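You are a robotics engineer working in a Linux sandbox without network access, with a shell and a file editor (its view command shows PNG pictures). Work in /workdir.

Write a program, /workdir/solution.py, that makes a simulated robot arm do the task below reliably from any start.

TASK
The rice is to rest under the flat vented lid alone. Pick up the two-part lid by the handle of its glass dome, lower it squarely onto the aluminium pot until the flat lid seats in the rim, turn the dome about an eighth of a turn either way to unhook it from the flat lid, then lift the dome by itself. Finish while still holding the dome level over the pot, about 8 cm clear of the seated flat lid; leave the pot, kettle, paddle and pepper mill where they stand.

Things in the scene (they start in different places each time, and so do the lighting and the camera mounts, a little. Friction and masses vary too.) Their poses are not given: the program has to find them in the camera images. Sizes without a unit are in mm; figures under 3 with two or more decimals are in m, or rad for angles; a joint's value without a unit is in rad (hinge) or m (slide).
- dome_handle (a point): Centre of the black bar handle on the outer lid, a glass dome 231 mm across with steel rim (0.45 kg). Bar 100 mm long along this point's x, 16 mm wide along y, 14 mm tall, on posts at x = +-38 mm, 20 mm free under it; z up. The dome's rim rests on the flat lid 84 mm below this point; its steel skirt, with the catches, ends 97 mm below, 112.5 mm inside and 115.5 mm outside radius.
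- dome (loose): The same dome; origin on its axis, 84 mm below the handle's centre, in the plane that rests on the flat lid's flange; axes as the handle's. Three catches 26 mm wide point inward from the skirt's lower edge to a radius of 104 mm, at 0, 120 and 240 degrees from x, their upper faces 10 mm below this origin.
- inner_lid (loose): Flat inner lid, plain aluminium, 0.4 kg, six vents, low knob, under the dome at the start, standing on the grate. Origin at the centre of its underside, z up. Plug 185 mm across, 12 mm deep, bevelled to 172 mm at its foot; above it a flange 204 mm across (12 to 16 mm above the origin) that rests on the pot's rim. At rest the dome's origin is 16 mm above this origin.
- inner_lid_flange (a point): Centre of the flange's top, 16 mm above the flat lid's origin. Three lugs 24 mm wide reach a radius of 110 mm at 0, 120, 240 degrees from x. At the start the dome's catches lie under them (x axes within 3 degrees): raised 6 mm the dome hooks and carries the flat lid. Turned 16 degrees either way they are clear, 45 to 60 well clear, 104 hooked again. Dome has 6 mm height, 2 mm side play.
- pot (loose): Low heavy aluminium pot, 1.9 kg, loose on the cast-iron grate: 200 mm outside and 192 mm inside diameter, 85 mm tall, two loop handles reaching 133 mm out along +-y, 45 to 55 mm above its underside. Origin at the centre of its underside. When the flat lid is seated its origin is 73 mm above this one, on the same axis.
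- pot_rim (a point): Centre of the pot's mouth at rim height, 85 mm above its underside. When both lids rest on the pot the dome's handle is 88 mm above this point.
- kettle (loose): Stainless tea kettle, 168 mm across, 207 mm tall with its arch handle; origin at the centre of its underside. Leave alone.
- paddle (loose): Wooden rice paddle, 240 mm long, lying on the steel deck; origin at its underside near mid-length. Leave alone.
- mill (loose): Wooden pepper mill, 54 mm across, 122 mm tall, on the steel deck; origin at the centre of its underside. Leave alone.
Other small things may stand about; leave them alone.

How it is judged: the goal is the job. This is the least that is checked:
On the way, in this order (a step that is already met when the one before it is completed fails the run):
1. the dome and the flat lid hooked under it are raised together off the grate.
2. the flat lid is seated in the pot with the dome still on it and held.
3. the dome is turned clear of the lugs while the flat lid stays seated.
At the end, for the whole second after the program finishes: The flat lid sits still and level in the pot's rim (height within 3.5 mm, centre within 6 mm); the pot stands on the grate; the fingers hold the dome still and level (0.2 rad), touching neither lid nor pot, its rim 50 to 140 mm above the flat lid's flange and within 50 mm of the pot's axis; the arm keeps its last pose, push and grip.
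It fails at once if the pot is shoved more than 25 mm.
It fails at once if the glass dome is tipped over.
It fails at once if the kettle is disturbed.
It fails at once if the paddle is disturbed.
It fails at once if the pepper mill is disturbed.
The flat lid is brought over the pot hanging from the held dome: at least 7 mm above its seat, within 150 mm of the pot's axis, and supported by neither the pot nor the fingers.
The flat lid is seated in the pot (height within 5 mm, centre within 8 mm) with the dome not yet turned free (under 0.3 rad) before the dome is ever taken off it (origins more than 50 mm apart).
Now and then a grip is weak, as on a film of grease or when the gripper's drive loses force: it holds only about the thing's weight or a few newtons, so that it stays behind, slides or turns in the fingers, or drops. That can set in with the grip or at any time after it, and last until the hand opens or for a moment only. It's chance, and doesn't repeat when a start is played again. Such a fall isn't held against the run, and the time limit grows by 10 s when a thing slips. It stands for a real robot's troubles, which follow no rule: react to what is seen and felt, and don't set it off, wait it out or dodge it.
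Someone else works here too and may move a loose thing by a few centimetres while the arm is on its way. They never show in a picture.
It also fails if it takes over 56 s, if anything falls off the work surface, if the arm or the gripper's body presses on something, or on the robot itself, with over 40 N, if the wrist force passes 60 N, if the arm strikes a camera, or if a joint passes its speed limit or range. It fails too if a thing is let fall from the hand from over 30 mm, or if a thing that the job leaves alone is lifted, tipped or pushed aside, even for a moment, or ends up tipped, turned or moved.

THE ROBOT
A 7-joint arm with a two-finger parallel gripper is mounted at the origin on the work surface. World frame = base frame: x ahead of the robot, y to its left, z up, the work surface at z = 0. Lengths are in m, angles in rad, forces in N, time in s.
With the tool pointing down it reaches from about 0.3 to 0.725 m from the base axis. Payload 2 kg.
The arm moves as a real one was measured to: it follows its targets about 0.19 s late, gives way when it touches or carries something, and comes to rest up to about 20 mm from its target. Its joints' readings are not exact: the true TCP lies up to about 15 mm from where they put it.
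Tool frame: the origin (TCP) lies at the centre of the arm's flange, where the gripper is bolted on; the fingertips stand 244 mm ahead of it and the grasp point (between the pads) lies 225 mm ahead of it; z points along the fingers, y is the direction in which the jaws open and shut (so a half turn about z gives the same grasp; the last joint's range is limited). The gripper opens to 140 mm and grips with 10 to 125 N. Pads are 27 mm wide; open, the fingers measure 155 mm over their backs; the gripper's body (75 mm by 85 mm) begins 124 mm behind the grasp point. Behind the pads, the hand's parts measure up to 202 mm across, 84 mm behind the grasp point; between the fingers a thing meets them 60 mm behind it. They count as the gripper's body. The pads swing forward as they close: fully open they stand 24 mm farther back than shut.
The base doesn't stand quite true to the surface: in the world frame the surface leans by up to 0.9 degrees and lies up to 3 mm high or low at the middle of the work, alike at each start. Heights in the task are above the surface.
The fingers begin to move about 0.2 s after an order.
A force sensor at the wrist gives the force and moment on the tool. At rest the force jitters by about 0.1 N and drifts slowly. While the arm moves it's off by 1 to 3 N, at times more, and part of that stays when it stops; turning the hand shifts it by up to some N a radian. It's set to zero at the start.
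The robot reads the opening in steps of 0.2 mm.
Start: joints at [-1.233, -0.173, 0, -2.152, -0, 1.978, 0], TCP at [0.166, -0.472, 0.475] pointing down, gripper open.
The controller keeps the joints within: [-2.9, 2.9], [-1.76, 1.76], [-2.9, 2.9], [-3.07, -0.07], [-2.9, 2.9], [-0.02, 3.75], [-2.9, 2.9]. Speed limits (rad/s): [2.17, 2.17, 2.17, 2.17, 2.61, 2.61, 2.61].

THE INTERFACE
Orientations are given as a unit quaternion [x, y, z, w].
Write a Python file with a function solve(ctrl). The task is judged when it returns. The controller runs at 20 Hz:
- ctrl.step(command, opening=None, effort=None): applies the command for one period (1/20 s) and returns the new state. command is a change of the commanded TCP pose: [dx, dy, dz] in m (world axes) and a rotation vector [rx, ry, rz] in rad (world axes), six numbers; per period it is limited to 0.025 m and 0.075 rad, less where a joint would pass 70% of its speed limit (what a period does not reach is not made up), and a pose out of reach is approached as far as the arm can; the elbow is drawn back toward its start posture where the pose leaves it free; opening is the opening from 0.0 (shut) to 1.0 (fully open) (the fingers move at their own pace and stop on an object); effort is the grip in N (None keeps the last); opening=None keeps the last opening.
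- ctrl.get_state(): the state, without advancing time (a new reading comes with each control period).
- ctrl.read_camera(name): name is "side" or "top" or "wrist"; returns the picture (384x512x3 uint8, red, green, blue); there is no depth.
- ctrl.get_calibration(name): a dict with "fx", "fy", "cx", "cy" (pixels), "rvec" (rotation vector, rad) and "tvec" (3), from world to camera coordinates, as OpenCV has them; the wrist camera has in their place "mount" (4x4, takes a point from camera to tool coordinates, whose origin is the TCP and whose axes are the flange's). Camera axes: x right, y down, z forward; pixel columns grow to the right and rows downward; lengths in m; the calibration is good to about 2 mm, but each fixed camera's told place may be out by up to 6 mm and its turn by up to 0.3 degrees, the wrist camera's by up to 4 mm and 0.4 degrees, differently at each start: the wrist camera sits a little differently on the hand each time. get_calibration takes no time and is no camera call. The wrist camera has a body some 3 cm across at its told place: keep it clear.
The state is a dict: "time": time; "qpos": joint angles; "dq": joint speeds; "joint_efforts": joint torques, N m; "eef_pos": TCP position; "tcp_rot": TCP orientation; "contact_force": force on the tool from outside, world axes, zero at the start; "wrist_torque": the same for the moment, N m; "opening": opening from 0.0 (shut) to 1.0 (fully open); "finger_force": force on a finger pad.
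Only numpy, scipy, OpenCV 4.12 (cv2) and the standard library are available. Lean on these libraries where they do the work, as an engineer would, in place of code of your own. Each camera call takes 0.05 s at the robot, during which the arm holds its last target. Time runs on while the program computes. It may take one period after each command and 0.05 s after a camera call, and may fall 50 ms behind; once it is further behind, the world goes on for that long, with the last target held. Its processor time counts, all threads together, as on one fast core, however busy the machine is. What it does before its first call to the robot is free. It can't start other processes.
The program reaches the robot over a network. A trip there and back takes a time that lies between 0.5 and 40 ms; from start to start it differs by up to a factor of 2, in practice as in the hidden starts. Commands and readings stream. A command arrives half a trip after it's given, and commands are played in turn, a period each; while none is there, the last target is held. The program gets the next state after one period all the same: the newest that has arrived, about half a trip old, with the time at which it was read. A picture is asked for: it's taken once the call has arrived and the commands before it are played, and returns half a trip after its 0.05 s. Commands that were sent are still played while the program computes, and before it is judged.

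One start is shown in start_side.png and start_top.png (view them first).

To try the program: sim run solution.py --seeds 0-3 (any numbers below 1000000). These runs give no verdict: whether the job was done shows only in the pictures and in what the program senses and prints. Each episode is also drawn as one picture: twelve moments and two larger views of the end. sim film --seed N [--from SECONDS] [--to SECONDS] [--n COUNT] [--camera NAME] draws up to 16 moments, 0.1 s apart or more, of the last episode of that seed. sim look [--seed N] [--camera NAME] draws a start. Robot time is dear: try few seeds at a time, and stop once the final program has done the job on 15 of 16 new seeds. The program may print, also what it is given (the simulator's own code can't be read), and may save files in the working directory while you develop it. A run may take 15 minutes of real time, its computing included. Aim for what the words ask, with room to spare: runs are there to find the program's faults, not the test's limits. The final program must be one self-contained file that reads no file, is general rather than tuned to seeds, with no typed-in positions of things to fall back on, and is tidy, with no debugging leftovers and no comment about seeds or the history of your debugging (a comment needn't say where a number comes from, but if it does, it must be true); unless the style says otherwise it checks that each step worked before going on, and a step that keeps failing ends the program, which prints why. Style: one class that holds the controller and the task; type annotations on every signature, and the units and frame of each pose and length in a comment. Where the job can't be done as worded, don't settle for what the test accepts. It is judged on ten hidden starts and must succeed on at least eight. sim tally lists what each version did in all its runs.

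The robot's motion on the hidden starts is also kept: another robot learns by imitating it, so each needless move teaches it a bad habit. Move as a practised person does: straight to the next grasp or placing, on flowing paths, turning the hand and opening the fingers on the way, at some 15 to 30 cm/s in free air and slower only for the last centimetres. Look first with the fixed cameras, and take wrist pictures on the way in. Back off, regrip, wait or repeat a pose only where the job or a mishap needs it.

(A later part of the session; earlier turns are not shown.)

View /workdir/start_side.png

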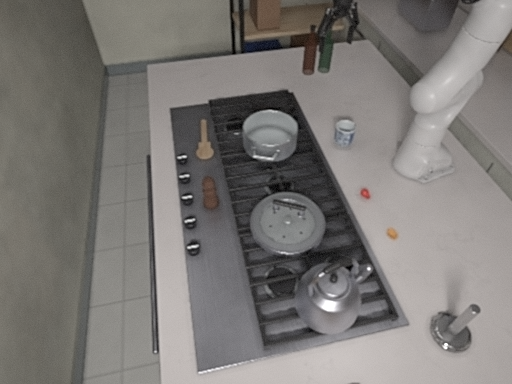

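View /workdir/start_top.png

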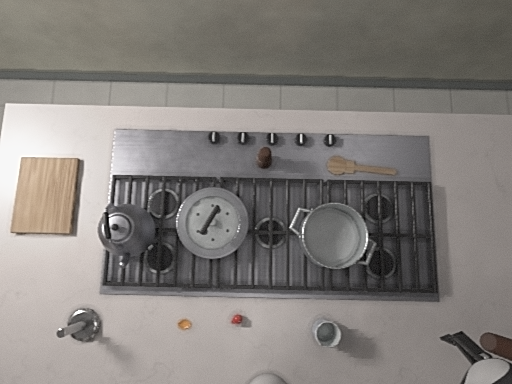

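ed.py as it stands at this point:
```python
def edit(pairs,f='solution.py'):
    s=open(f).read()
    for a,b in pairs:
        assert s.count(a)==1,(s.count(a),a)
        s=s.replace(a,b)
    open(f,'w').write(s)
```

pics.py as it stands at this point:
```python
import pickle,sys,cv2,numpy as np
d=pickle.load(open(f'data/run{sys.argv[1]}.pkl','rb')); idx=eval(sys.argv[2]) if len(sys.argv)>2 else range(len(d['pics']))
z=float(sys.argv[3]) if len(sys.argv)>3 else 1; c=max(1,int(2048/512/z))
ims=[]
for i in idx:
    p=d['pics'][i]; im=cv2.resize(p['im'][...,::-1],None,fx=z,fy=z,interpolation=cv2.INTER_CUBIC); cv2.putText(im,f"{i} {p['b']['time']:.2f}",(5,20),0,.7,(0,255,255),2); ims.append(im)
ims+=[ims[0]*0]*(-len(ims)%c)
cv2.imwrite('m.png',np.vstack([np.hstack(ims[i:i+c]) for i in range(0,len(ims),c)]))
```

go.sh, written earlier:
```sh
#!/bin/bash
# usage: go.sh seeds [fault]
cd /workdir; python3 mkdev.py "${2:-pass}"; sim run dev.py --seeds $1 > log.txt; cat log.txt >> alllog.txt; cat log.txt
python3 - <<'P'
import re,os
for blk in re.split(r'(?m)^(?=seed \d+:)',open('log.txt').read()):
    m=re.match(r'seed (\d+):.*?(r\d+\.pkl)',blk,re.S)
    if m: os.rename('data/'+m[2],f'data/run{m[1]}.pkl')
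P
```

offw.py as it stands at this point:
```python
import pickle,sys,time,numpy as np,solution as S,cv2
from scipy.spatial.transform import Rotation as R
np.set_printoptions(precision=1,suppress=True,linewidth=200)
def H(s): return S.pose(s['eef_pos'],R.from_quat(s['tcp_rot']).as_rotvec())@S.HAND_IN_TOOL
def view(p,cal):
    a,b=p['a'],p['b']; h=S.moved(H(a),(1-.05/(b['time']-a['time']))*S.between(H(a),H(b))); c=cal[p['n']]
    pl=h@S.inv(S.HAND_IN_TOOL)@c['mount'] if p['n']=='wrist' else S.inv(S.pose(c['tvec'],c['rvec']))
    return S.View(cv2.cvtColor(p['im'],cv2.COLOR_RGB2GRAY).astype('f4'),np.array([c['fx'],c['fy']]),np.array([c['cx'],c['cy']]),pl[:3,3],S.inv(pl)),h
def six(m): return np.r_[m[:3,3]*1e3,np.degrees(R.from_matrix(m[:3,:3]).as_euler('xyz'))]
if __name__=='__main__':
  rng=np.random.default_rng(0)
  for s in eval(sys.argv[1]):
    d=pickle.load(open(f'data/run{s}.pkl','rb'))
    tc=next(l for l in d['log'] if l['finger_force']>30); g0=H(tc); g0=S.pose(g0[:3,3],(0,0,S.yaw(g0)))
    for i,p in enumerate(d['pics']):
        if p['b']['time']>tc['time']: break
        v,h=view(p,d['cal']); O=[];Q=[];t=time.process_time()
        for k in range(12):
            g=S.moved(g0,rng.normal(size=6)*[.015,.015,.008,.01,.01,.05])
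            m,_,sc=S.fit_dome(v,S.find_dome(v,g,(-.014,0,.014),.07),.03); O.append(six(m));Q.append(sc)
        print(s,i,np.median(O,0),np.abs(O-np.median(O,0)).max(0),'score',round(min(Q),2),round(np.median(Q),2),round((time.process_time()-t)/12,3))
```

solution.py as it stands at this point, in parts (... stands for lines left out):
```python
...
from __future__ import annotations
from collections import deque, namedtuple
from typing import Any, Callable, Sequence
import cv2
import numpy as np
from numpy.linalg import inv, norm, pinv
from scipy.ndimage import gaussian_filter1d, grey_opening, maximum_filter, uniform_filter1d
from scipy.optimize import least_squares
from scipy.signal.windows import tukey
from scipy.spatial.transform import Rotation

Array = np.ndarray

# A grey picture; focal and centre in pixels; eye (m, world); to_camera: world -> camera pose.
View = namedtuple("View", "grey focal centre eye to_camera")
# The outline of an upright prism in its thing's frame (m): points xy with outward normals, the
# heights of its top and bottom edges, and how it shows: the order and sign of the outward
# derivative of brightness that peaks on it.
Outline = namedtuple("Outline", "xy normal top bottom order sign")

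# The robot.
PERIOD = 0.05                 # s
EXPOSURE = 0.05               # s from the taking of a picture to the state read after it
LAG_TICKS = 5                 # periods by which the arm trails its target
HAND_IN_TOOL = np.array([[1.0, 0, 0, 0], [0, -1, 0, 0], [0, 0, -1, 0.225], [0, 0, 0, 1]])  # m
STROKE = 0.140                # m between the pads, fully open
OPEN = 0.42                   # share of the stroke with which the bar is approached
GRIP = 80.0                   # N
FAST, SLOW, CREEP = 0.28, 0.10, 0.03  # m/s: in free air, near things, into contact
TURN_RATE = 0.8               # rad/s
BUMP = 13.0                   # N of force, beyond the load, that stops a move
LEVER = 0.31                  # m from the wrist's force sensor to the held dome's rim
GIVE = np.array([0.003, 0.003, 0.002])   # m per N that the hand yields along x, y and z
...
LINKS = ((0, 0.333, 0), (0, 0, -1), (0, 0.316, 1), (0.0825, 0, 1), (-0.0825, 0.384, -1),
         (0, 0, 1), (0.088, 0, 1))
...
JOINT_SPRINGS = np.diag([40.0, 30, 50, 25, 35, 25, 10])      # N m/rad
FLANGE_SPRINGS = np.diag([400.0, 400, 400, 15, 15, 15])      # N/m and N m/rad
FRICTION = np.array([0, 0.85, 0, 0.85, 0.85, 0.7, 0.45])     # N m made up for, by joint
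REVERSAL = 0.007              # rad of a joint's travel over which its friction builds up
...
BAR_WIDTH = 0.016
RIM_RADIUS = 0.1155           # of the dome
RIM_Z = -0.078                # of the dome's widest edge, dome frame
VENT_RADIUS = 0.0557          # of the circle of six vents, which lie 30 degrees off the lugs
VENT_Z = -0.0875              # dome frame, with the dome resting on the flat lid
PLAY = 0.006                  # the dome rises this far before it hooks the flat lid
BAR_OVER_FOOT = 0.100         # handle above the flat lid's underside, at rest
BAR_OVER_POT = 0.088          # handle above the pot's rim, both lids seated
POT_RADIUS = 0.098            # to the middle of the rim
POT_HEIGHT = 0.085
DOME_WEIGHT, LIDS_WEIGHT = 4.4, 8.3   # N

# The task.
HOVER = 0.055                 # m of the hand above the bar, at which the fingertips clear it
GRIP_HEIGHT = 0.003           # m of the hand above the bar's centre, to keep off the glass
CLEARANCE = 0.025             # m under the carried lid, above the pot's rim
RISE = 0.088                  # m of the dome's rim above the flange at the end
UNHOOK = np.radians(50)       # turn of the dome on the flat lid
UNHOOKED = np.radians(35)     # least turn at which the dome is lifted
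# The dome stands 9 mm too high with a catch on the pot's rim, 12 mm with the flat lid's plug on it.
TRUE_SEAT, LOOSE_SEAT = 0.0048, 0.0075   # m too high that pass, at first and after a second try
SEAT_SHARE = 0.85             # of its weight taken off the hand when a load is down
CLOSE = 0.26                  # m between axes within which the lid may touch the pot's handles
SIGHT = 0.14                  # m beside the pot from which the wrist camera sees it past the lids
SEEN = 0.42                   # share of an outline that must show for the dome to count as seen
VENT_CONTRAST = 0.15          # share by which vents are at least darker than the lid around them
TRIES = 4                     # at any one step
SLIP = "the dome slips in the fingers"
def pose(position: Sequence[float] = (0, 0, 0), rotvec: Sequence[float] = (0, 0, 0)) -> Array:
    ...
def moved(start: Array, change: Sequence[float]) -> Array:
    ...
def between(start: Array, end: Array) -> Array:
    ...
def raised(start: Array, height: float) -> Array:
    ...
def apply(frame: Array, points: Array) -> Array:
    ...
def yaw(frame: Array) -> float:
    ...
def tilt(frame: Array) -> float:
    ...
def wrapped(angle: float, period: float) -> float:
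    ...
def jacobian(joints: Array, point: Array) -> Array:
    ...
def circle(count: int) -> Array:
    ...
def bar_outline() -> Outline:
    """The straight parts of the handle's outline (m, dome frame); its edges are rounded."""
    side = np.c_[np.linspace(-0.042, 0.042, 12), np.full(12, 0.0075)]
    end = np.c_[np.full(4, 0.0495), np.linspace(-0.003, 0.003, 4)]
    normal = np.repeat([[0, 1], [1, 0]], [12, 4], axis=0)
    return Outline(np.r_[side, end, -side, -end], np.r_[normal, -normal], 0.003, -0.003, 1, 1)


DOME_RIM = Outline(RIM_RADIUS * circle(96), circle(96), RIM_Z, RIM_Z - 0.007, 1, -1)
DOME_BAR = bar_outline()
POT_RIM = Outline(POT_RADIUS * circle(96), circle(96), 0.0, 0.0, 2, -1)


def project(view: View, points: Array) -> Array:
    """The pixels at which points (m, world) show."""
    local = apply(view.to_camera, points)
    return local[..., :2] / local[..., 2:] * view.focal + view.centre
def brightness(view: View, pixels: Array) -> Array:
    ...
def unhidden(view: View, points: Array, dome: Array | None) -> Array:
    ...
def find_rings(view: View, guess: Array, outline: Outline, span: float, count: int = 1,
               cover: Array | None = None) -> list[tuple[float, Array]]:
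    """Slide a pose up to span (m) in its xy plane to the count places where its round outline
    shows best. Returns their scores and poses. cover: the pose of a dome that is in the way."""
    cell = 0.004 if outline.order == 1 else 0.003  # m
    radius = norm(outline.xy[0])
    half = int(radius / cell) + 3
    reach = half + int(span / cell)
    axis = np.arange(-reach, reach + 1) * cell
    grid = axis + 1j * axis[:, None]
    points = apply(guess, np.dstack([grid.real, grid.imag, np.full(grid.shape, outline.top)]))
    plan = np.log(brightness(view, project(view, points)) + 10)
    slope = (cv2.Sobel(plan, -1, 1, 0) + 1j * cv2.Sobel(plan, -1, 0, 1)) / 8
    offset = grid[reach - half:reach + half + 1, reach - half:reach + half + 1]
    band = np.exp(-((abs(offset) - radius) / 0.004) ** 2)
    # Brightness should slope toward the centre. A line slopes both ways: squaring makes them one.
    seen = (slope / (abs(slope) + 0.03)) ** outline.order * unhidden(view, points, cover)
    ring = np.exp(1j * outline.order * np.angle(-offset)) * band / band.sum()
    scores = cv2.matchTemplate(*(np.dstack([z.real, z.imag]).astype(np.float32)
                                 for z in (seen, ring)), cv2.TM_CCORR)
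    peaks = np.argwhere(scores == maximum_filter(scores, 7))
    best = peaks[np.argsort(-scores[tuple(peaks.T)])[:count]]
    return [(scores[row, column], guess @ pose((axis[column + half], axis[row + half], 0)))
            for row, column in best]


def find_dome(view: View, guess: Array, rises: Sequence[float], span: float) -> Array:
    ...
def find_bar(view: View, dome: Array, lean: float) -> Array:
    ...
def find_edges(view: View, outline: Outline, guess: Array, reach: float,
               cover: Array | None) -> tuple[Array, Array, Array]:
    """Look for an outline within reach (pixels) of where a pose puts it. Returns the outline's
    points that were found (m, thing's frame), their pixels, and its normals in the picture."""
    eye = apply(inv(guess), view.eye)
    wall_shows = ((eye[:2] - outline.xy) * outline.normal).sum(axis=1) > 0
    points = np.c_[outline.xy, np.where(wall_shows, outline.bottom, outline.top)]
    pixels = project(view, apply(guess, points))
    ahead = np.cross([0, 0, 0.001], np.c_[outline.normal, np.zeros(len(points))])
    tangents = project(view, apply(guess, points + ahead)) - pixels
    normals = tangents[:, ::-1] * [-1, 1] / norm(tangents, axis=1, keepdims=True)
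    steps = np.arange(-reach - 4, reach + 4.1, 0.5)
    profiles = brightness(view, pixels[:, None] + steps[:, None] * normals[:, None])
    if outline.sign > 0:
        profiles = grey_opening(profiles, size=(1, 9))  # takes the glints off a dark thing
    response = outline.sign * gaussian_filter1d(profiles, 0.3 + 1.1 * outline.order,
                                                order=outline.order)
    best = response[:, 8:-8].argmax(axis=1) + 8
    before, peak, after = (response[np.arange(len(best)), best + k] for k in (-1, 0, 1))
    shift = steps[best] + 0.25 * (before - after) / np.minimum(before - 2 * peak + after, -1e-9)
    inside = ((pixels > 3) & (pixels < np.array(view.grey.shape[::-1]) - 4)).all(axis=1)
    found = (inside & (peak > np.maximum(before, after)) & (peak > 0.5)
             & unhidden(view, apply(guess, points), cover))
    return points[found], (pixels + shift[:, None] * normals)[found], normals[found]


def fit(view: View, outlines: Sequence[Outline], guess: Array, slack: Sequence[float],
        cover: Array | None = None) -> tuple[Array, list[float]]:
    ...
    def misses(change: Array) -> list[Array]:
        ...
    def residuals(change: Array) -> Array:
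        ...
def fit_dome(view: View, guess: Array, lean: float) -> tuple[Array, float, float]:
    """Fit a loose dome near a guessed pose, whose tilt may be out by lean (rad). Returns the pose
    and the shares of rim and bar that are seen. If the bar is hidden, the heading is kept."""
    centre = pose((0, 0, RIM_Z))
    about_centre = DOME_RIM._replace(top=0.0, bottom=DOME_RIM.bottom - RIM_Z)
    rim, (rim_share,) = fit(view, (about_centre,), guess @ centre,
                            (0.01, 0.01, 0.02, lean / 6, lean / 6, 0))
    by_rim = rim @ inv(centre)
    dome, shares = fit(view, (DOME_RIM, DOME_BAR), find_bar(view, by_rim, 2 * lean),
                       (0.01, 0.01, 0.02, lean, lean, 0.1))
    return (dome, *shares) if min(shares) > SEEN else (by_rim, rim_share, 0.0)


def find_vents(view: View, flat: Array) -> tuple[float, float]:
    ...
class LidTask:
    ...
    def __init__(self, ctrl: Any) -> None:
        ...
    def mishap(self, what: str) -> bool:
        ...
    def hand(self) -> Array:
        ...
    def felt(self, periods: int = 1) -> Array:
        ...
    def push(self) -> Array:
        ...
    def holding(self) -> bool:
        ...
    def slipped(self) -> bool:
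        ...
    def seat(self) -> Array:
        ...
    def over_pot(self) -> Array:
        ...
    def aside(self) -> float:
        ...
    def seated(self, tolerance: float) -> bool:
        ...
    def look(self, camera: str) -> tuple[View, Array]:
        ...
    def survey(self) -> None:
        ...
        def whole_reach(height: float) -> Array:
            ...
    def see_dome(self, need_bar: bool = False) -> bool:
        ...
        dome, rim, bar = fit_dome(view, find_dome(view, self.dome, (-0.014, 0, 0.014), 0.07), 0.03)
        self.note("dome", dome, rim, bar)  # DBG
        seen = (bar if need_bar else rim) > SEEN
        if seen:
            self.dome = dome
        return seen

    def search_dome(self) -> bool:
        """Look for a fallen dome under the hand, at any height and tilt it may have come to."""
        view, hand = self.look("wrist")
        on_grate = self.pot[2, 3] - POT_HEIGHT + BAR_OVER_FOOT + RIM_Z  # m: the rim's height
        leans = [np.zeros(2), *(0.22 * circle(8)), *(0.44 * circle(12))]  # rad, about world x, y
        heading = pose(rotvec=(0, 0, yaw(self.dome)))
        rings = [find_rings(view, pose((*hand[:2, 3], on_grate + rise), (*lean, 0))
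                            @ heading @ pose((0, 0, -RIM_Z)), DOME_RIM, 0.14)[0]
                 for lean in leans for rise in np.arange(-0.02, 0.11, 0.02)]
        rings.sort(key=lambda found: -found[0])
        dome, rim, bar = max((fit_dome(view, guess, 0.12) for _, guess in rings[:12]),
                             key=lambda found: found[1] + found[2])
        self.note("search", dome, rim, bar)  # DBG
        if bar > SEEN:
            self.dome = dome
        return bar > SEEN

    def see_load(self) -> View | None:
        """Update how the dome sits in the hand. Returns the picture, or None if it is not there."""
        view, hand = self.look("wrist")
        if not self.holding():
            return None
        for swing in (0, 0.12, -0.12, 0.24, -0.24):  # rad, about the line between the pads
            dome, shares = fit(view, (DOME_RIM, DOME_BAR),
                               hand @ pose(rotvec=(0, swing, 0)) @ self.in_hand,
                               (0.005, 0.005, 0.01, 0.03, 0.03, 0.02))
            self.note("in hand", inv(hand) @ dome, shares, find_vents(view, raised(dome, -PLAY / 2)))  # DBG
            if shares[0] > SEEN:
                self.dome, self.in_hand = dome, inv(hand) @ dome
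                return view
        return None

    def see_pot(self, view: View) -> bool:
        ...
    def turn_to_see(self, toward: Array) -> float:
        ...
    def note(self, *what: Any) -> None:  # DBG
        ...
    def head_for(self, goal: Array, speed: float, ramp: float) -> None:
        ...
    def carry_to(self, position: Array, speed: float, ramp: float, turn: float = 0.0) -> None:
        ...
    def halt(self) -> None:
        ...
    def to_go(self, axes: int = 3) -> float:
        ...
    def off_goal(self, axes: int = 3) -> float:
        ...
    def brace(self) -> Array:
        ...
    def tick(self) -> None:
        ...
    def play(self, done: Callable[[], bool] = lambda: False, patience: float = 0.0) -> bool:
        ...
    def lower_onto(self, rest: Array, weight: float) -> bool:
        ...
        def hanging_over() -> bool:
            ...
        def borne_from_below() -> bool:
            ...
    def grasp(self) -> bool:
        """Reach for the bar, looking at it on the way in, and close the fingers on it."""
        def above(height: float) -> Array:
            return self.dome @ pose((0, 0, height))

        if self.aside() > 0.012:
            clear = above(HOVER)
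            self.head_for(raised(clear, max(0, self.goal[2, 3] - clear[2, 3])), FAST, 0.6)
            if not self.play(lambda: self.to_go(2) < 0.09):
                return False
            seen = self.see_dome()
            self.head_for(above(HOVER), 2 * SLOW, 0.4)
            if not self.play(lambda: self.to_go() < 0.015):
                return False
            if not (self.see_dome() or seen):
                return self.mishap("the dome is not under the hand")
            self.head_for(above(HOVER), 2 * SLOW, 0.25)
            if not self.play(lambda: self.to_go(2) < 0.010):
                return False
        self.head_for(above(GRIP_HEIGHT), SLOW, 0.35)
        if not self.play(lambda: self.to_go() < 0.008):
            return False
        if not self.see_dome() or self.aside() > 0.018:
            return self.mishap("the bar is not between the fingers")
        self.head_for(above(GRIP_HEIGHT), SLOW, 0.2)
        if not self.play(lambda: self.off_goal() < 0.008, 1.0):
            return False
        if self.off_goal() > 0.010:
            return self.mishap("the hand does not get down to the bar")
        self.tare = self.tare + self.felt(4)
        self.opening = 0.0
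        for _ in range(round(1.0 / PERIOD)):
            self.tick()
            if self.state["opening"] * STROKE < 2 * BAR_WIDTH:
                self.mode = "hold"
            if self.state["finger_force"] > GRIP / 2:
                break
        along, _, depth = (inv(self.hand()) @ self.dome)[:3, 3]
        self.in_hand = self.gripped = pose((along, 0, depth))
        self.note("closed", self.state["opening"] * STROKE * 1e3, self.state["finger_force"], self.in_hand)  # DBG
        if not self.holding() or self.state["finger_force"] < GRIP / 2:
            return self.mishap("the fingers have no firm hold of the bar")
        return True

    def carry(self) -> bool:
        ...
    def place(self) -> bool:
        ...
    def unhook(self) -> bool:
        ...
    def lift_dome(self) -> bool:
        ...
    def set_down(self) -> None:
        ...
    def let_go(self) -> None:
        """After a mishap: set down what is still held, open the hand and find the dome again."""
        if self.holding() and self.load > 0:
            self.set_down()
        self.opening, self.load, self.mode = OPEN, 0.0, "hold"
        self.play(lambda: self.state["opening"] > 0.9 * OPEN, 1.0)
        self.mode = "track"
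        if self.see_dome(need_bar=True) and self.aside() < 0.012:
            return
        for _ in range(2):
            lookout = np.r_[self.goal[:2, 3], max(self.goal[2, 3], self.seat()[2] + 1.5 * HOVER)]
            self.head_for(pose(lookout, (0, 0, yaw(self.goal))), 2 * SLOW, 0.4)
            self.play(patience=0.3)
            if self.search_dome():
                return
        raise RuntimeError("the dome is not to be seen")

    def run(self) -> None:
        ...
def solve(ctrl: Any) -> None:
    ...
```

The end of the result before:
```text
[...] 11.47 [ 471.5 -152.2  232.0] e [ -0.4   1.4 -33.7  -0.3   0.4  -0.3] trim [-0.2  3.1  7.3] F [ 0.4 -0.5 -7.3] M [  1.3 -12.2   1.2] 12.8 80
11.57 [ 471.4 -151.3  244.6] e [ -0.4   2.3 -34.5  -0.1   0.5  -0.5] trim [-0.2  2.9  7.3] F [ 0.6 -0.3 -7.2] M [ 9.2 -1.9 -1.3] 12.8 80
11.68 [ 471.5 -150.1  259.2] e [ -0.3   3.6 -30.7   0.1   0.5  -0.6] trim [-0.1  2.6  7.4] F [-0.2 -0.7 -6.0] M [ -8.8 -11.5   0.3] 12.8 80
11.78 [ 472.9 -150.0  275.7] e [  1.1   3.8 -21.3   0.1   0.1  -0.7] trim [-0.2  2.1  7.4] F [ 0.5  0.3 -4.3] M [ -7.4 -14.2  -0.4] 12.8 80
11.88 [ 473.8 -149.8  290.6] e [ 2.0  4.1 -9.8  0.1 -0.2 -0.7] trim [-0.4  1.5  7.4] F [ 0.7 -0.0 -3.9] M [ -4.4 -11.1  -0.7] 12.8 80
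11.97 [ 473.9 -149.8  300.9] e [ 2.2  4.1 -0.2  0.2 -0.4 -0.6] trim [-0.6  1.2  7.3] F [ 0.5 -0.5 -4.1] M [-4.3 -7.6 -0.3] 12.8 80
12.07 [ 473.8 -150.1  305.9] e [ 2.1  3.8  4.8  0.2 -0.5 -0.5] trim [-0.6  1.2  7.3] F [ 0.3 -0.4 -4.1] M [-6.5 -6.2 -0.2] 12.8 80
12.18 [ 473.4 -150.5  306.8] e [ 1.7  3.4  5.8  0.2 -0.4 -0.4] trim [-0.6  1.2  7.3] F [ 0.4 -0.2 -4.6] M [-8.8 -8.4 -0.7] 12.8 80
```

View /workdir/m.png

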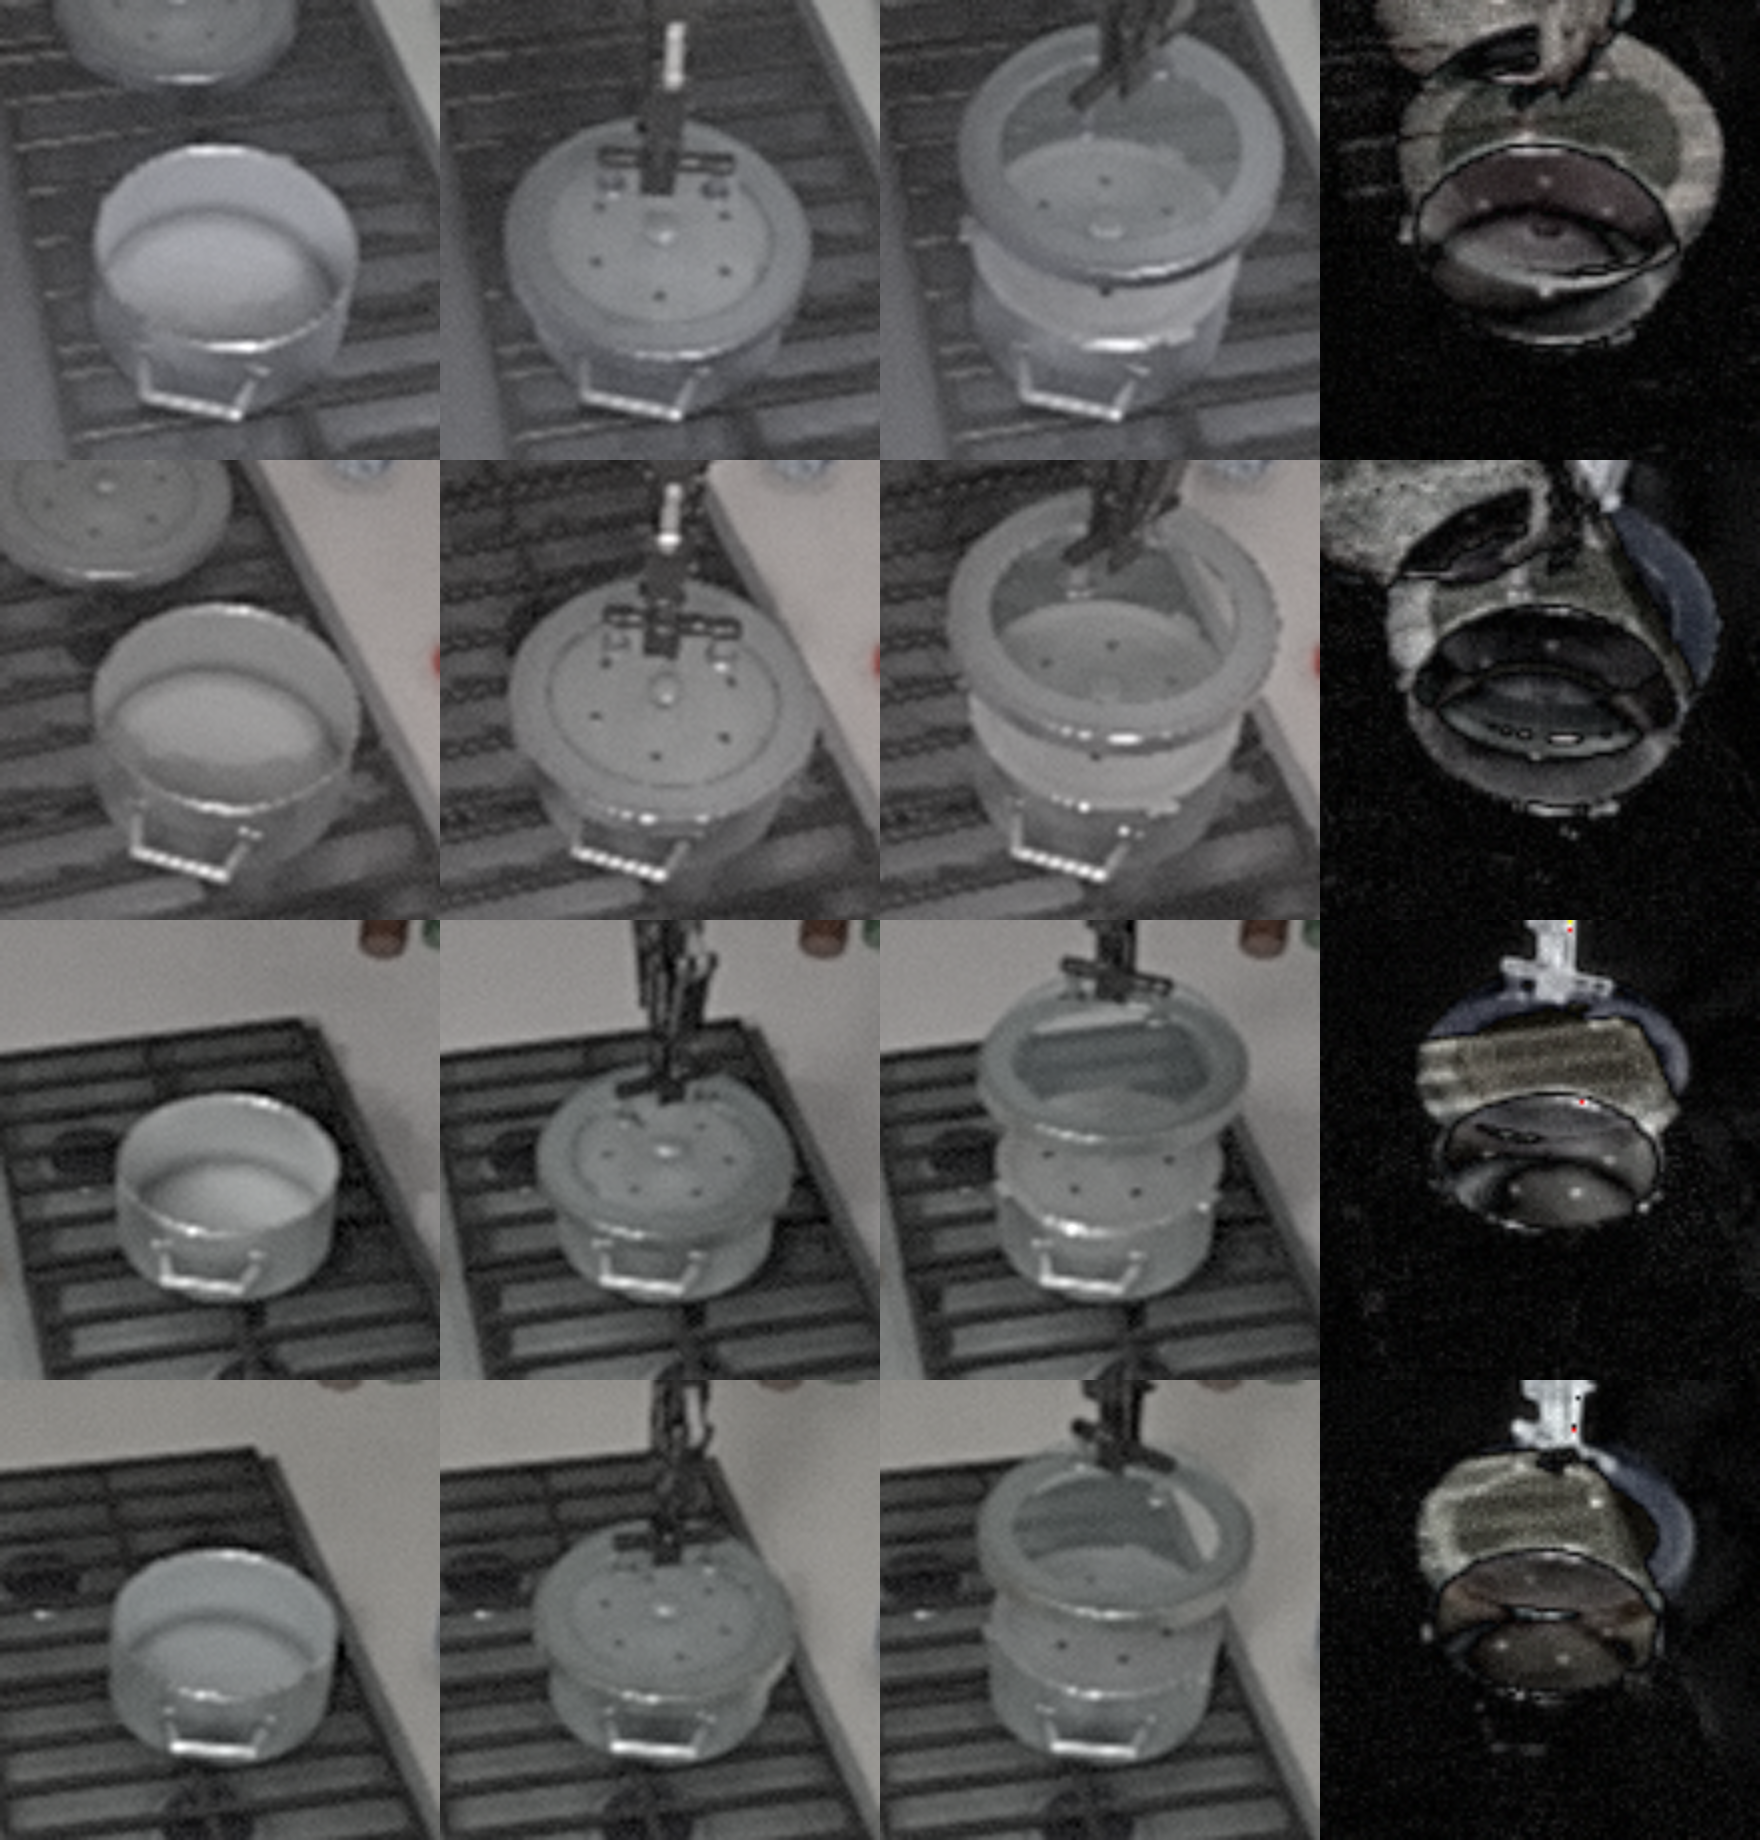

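```bash
cd /workdir; sim film --seed 13 --from 11.0 --to 12.1 --n 12 --camera wrist; python3 - <<'E'
from ed import edit
edit([("""        if not self.play(lambda: self.off_goal() < 0.008, 1.0):
            return False
        if self.off_goal() > 0.010:""","""        if not self.play(lambda: self.to_go() < 0.001 and self.off_goal() < 0.006, 1.0):
            return False
        if self.off_goal() > 0.012:""")])
E
cat > drop.sh <<'E'
#!/bin/bash
./go.sh $1 "if s.n==0 and T.opening==0 and T.load>8 and norm((T.hand()-T.pot)[:2,3])<$2: s.n=1; print('INJECT drop',T.hand()[:3,3])
if 0<s.n<8: s.n+=1; opening=0.4" | grep -v "survey"
E
chmod +x drop.sh; ./drop.sh 14 0.21; ./drop.sh 15 0.13;
```

```text
picture: /workdir/pics/part_0_13.png
seed 14: ran (11.77 s, 1.67 s of it while the program computed)
  peaks (forces smoothed over 0.04 s; joint_speed as a share of its limit): {'wrist_N': 9.24, 'joint_speed': 0.3}
  printed:
    2.90 dome [559.  157.  135.1  -0.2   0.1  15.8] 0.71 0.0
    3.44 dome [556.3 158.  137.8  -1.2  -0.3  14.5] 0.8 0.94
    4.18 dome [554.9 160.6 138.4  -1.1  -0.7  14.6] 0.69 0.78
    4.83 closed 13.0 79.15 [-3.5  0.   2.2  0.   0.   0. ]
    5.47 in hand [-2.6  0.7  2.9  0.1 -0.1 -0.1] [0.55, 0.62] [0.26, -0.0]
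    INJECT drop [0.55081332 0.03049262 0.2532024 ]
    6.78 in hand [-2.7  0.7  1.6 -0.  -0.8 -0.1] [0.71, 0.59] [0.27, -0.01]
    6.78 pot [ 530.5 -181.7  129.1   -0.2   -0.4    0. ] 0.58
    6.8 s: the bar is out of the grip.
    7.03 dome [543.  -21.1 265.6   0.1  -0.7  14.3] 0.26 0.0
    8.07 search [ 520.8 -201.3  131.    -3.   -11.7   14.6] 0.56 0.0
    9.67 search [ 542.4 -194.6  147.5    0.    -0.1   14.3] 0.53 0.0
    Giving up: the dome is not to be seen
    r1799225438806245369.pkl
seed 14 drawn, picture: /workdir/pics/film_37_14.png
1 run
seed 15: ran (19.27 s, 0.72 s of it while the program computed)
  peaks (forces smoothed over 0.04 s; joint_speed as a share of its limit): {'wrist_N': 10.18, 'joint_speed': 0.29}
  printed:
    1.77 dome [ 521.6 -218.   143.6    0.1    0.1   -9.7] 0.53 0.0
    2.26 dome [ 523.4 -218.2  140.5    0.1    0.1   -9.7] 0.71 0.0
    2.98 dome [ 522.5 -213.7  139.5   -1.2   -0.6  -11.8] 0.71 0.72
    3.73 closed 12.77 79.51 [-2.3  0.   0.5  0.   0.   0. ]
    4.42 in hand [-3.3 -3.5  1.5 -0.4 -0.8  0.6] [0.7, 0.41] [0.33, -0.01]
    6.00 in hand [-3.2 -3.9  0.8 -0.3 -1.2  0.4] [0.76, 0.41] [0.38, -0.0]
    6.00 pot [542.6 188.3 125.6   0.1   0.1   0. ] 0.35
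    INJECT drop [0.52693125 0.08251167 0.25462681]
    6.3 s: the bar is out of the grip.
    6.53 dome [507.7 142.  261.9  -0.5  -0.9 -11.1] 0.38 0.0
    7.57 search [529.5 155.1 224.2  -2.4  -1.5 -13.4] 0.81 0.91
    8.28 dome [529.7 155.2 224.6  -2.4  -1.4 -13. ] 0.84 0.88
    8.67 dome [529.5 154.7 224.1  -2.4  -1.6 -13. ] 0.82 0.94
    9.45 dome [529.3 156.3 224.3  -2.3  -1.5 -13. ] 0.7 0.78
    10.15 closed 12.54 81.03 [ 1.1  0.  -2.2  0.   0.   0. ]
    10.58 in hand [ 1.1 -3.8 -1.7  0.6  0.2 -0.1] [0.62, 0.44] [0.36, 0.0]
    12.02 in hand [ 1.3 -3.8 -1.9  0.7  0.3 -0. ] [0.68, 0.44] [0.37, 0.0]
    12.02 pot [542.9 183.1 126.3  -0.1  -0.    0. ] 0.57
    13.32 hanging [0.39, 1.14, -7.26, 0.21, -0.08, -0.01] [538.9 187.  251.7   0.7  -0.  -12.7]
    14.84 in hand [-0.1 -4.  -2.7  0.4 -0.9  0. ] [0.6, 0.47] [0.37, -0.01]
    14.84 seat [543.7 185.6 213.   -0.1  -1.9 -13. ] [0.83, 2.48, 0.46] [-0.83, 1.34, 3.12, -0.05, 0.01, -0.09]
    14.84 turned -0.19
    16.52 in hand [-1.3 -4.  -2.2  0.9 -1.2  0.2] [0.56, 0.47] [0.33, 0.2]
    16.52 turned 48.41
    17.96 in hand [-0.9 -4.1 -2.6  0.3 -0.9  0.2] [0.57, 0.44] [0.06, -0.17]
    17.96 end [545.6 187.7 310.2  -0.9   0.2  37.5] [-0.04, -0.39, -3.25, -0.02, -0.15, 0.01] 0.34 0.05
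    The flat lid is in the pot and the dome is held over it.
    r1799225484971539631.pkl
seed 15 drawn, picture: /workdir/pics/film_38_15.png
1 run
```

```bash
cd /workdir; python3 pics.py 14 [6,7,8] 1.3
```

View /workdir/m.png

View /workdir/pics/film_37_14.png

View /workdir/pics/part_0_13.png

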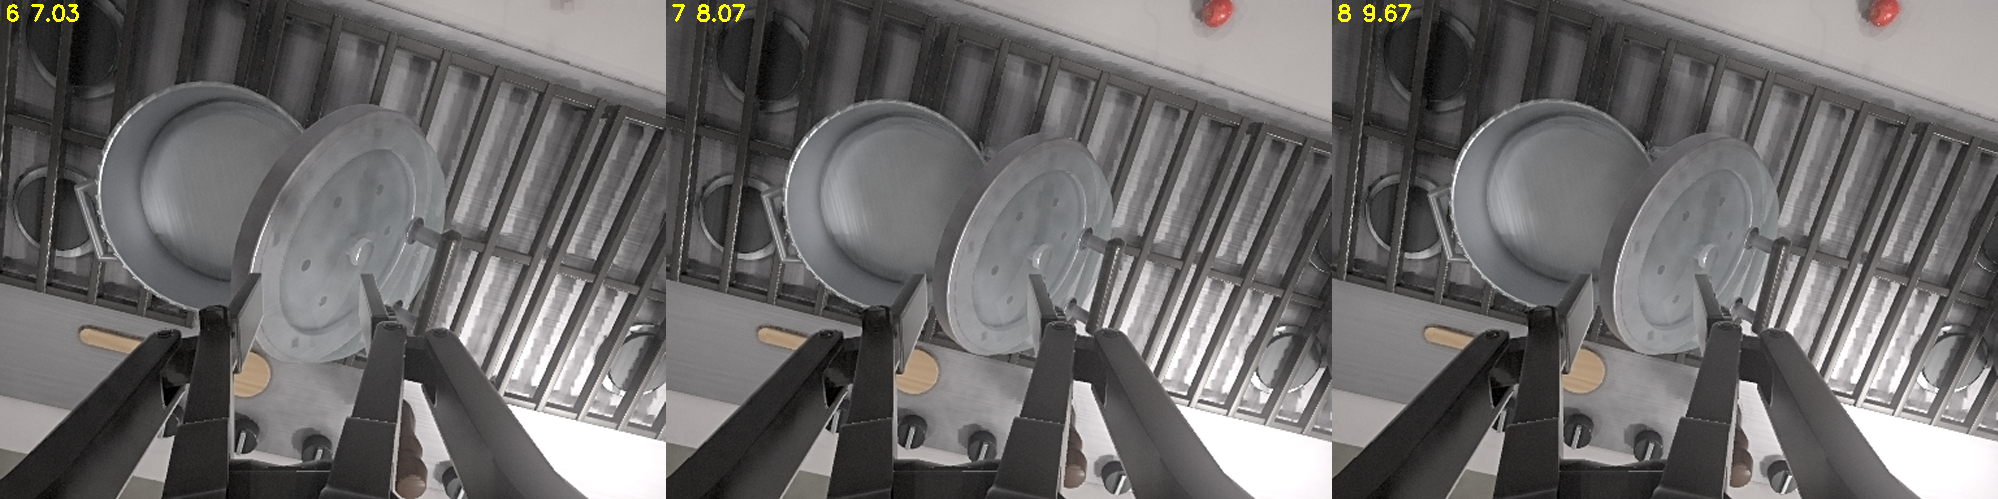

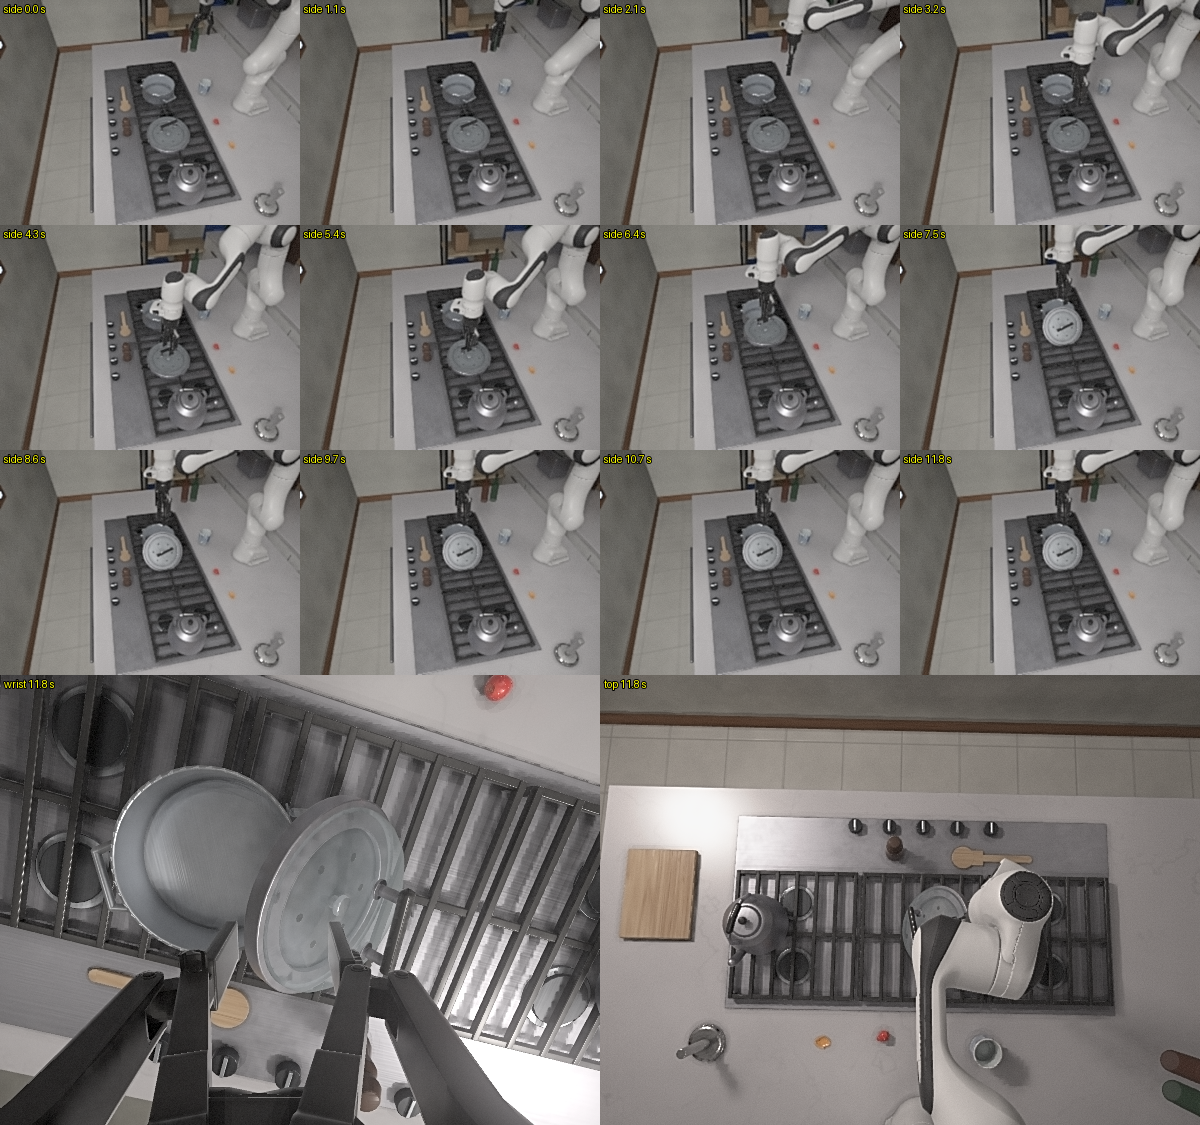

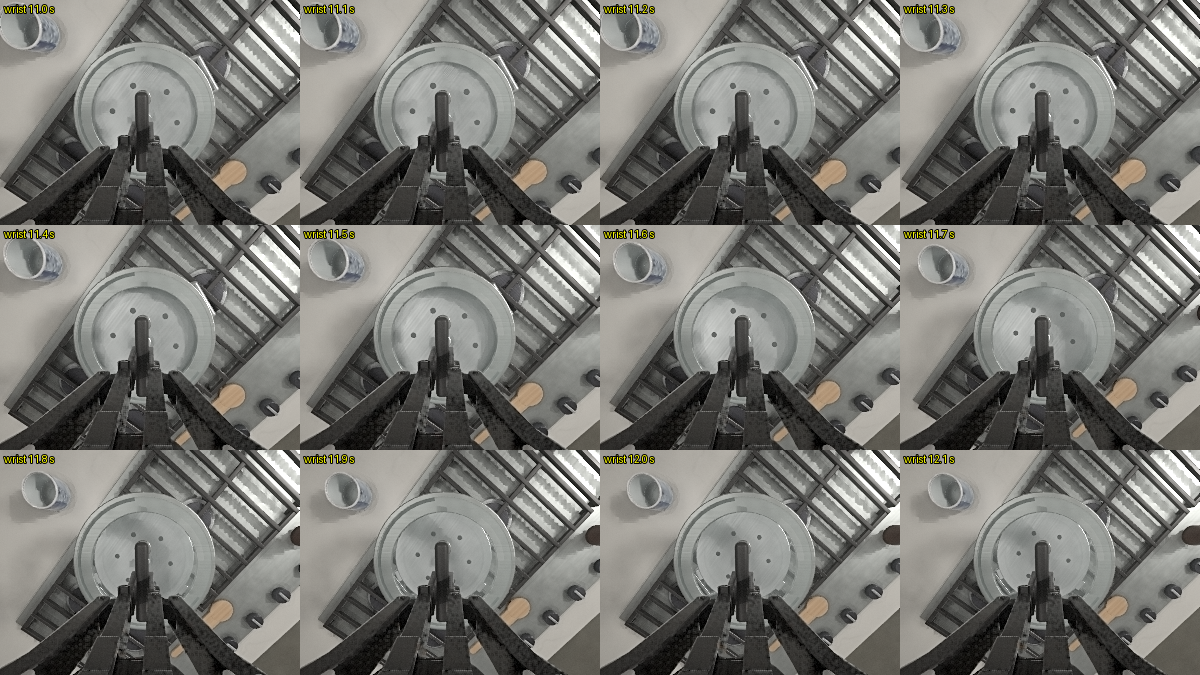

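```bash
cd /workdir; python3 - <<'E'
from ed import edit
s=open('solution.py').read()
a=s.index("    def search_dome"); b=s.index("    def see_load")
s=s[:a]+'''    def search_dome(self) -> tuple[Array, float, float]:
        """Look ahead of the hand for a fallen dome, lying or leaning on the pot. Returns its pose
        and the shares of rim and bar that are seen."""
        def clear_of_pot(dome: Array) -> bool:
            centre = apply(inv(self.pot) @ dome, np.array([0, 0, RIM_Z]))
            return norm(centre[:2]) > POT_RADIUS or centre[2] > -0.02

        view, hand = self.look("wrist")
        ahead = apply(hand, np.array([0, 0, RIM_Z - LOOKOUT]))
        x, y = (self.stand - self.pot[:3, 3])[:2]
        away = np.arctan2(x, -y)  # rad: heading of the axis that tips the dome away from the pot
        slight = [np.zeros(2), *(0.2 * circle(8))]  # rad, about the world's x and y
        steep = [angle * np.array([np.cos(away + k), np.sin(away + k)])
                 for angle in (0.4, 0.6, 0.8, 0.95) for k in (-0.6, -0.3, 0, 0.3, 0.6)]
        found = [(self.dome, 0.0, 0.0)]
        for leans in (slight, [*steep, *(0.4 * circle(10))]):
            rings = [find_rings(view, pose(ahead, (*lean, 0))
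                                @ pose((0, 0, shift - RIM_Z), (0, 0, yaw(self.dome))),
                                DOME_RIM, 0.14)[0]
                     for lean in leans for shift in np.arange(-0.08, 0.09, 0.02)]
            guesses = [guess for _, guess in sorted(rings, key=lambda ring: -ring[0])]
            fits = [fit_dome(view, guess, 0.15) for guess in filter(clear_of_pot, guesses[:12])]
            found += [each for each in fits if clear_of_pot(each[0])]
            best = max(found, key=lambda each: each[1] + each[2])
            if best[2] > SEEN:
                break
        self.note("search", *best)  # DBG
        return best

'''+s[b:]
a=s.index("        for _ in range(2):\n            lookout"); b=s.index("    def run(")
s=s[:a]+'''        height = max(self.goal[2, 3], self.seat()[2] + 0.085)
        lookout = pose((*self.goal[:2, 3], height), (0, 0, yaw(self.goal)))
        for _ in range(TRIES):
            self.head_for(lookout, 2 * SLOW, 0.4)
            self.play(patience=0.3)
            dome, rim, bar = self.search_dome()
            if bar > SEEN:
                self.dome = dome
                return
            # From the side the bar is lost against the grate, so face the dome and look again.
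            lookout = dome @ pose((0, 0, LOOKOUT)) if rim > SEEN else raised(lookout, 0.02)
        raise RuntimeError("the dome is not to be seen")

'''+s[b:]
open('solution.py','w').write(s)
edit([
("""# The outline of an upright prism in its thing's frame (m): points xy with outward normals, the
# heights of its top and bottom edges, and how it shows: the order and sign of the outward
# derivative of brightness that peaks on it.
Outline = namedtuple("Outline", "xy normal top bottom order sign")""",
"""# A level outline in its thing's frame (m): points xy at height z, their outward normals, and how
# it shows: the order and sign of the outward derivative of brightness that peaks on it.
Outline = namedtuple("Outline", "xy z normal order sign")"""),
("Outline(np.r_[side, end, -side, -end], np.r_[normal, -normal], 0.003, -0.003, 1, 1)","Outline(np.r_[side, end, -side, -end], 0.0, np.r_[normal, -normal], 1, 1)"),
("np.full(12, 0.0075)","np.full(12, 0.0078)"),("np.full(4, 0.0495)","np.full(4, 0.05)"),
("circle(96), circle(96), RIM_Z, RIM_Z - 0.007, 1, -1)","circle(96), RIM_Z, circle(96), 1, -1)"),
("circle(96), circle(96), 0.0, 0.0, 2, -1)","circle(96), 0.0, circle(96), 2, -1)"),
("outline.top)]))","outline.z)]))"),
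("""    eye = apply(inv(guess), view.eye)
    wall_shows = ((eye[:2] - outline.xy) * outline.normal).sum(axis=1) > 0
    points = np.c_[outline.xy, np.where(wall_shows, outline.bottom, outline.top)]
""","""    points = np.c_[outline.xy, np.full(len(outline.xy), outline.z)]
"""),
("""    about_centre = DOME_RIM._replace(top=0.0, bottom=DOME_RIM.bottom - RIM_Z)
    rim, (rim_share,) = fit(view, (about_centre,), guess @ centre,
                            (0.01, 0.01, 0.02, lean / 6, lean / 6, 0))""","""    rim, (rim_share,) = fit(view, (DOME_RIM._replace(z=0.0),), guess @ centre,
                            (0.01, 0.01, 0.02, lean / 6, lean / 6, 0))"""),
("2 * lean),","min(2 * lean, 0.2)),"),
("GRIP_HEIGHT =","LOOKOUT = 0.13                # m of the hand above the bar, from which a fallen dome is sought\nGRIP_HEIGHT ="),
])
E
cat > offs.py <<'E'
from offw import *
def task(s,i):
    d=pickle.load(open(f'data/run{s}.pkl','rb'))
    class F:
        def get_state(s): return d['pics'][0]['a']
        def read_camera(s,n): return d['pics'][0]['im']
        def get_calibration(s,n): return d['cal'][n]
    T=S.LidTask(F()); n=T.note; T.note=lambda *a:None; T.survey(); T.note=n; T.pot[:3,3]+=(.008,-.012,.013); T.stand=T.dome[:3,3]+(0,0,.008)
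    T.look=lambda c:view(d['pics'][i],d['cal']); return T
if __name__=='__main__':
  for s,i in eval(sys.argv[1]):
    T=task(s,i); t=time.process_time(); T.search_dome(); print(time.process_time()-t)
E
python3 offs.py '[(14,7),(14,8),(15,7)]'; python3 offw.py '[5,11,13,15]'
```

```text
0.00 search [650.4 -17.5  90.2 -43.4 -11.3  20.5] 0.36 0.0
1.1269404840000001
0.00 search [ 555.9 -193.4  188.8   10.1    5.1   16.3] 0.39 0.0
1.1662290830000002
0.00 search [530.9 154.7 224.3  -2.4  -0.8 -13.5] 0.84 0.81
0.443765022
5 0 [540.  194.4 126.7   1.8   0.1 -32.3] [0.6 0.5 0.3 0.4 0.3 1.1] score 0.53 0.58 0.02
5 1 [551.9 190.9 135.1  -0.5  -1.1 -32.9] [0.  0.1 0.2 0.  0.1 0.1] score 0.53 0.53 0.021
5 2 [550.4 190.3 135.   -0.1  -0.9 -33.2] [2.  1.7 1.  1.1 1.3 4.7] score 0.0 0.52 0.024
5 3 [549.2 192.5 136.2   0.   -1.  -32.9] [1.  0.7 0.2 0.  0.7 0.1] score 0.66 0.78 0.022
11 0 [ 483.1 -139.3  138.    -2.    -0.3  -22.1] [ 3.4 13.9  8.4  1.1  0.5  3.3] score 0.0 0.52 0.027
11 1 [ 469.8 -145.3  132.5    0.2    0.4  -23.6] [0.3 0.1 0.3 0.1 0.3 0.3] score 0.81 0.81 0.019
11 2 [ 483.7 -158.   137.9    0.4    0.2  -25.5] [0.3 0.3 0.2 0.  0.2 0.1] score 0.5 0.5 0.023
11 3 [ 486.3 -155.4  137.1    0.6    0.1  -26.2] [0.1 0.1 0.1 0.  0.1 0. ] score 0.47 0.53 0.022
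11 4 [ 484.3 -154.1  135.2   -0.3   -0.8  -25.5] [0. 0. 0. 0. 0. 0.] score 0.84 0.84 0.021
13 0 [545.7 199.3 135.4  -0.9   0.2 -36.6] [0.3 0.4 0.5 0.1 0.2 0.6] score 0.69 0.72 0.022
13 1 [554.3 202.7 130.7   2.1   0.2 -33.7] [0.6 0.2 0.4 0.3 0.3 0.8] score 0.59 0.61 0.02
13 2 [559.9 191.7 138.8  -0.   -0.9 -37.6] [0.1 0.1 0.1 0.  0.1 0.1] score 0.62 0.62 0.021
13 3 [559.4 194.  138.9   0.1  -1.  -38. ] [0.  0.  0.1 0.  0.  0.1] score 0.75 0.75 0.022
13 4 [558.4 195.4 139.8   0.4  -0.9 -37.7] [0. 0. 0. 0. 0. 0.] score 0.88 0.88 0.023
15 0 [ 518.5 -197.4  128.7    0.2    0.5  -10. ] [0.3 0.1 0.7 0.1 0.3 0.2] score 0.84 0.88 0.019
15 1 [ 520.3 -218.9  144.5    0.4   -0.   -10.5] [1.3 1.6 2.9 1.  1.2 3.8] score 0.0 0.0 0.024
15 2 [ 523.2 -214.8  140.3   -1.7   -0.3  -11.2] [0.1 0.  0.2 0.1 0.  0.1] score 0.59 0.62 0.022
15 3 [ 521.7 -213.5  139.3   -1.2   -1.   -11.6] [2.1 0.4 0.5 0.  1.1 0. ] score 0.62 0.75 0.022
```

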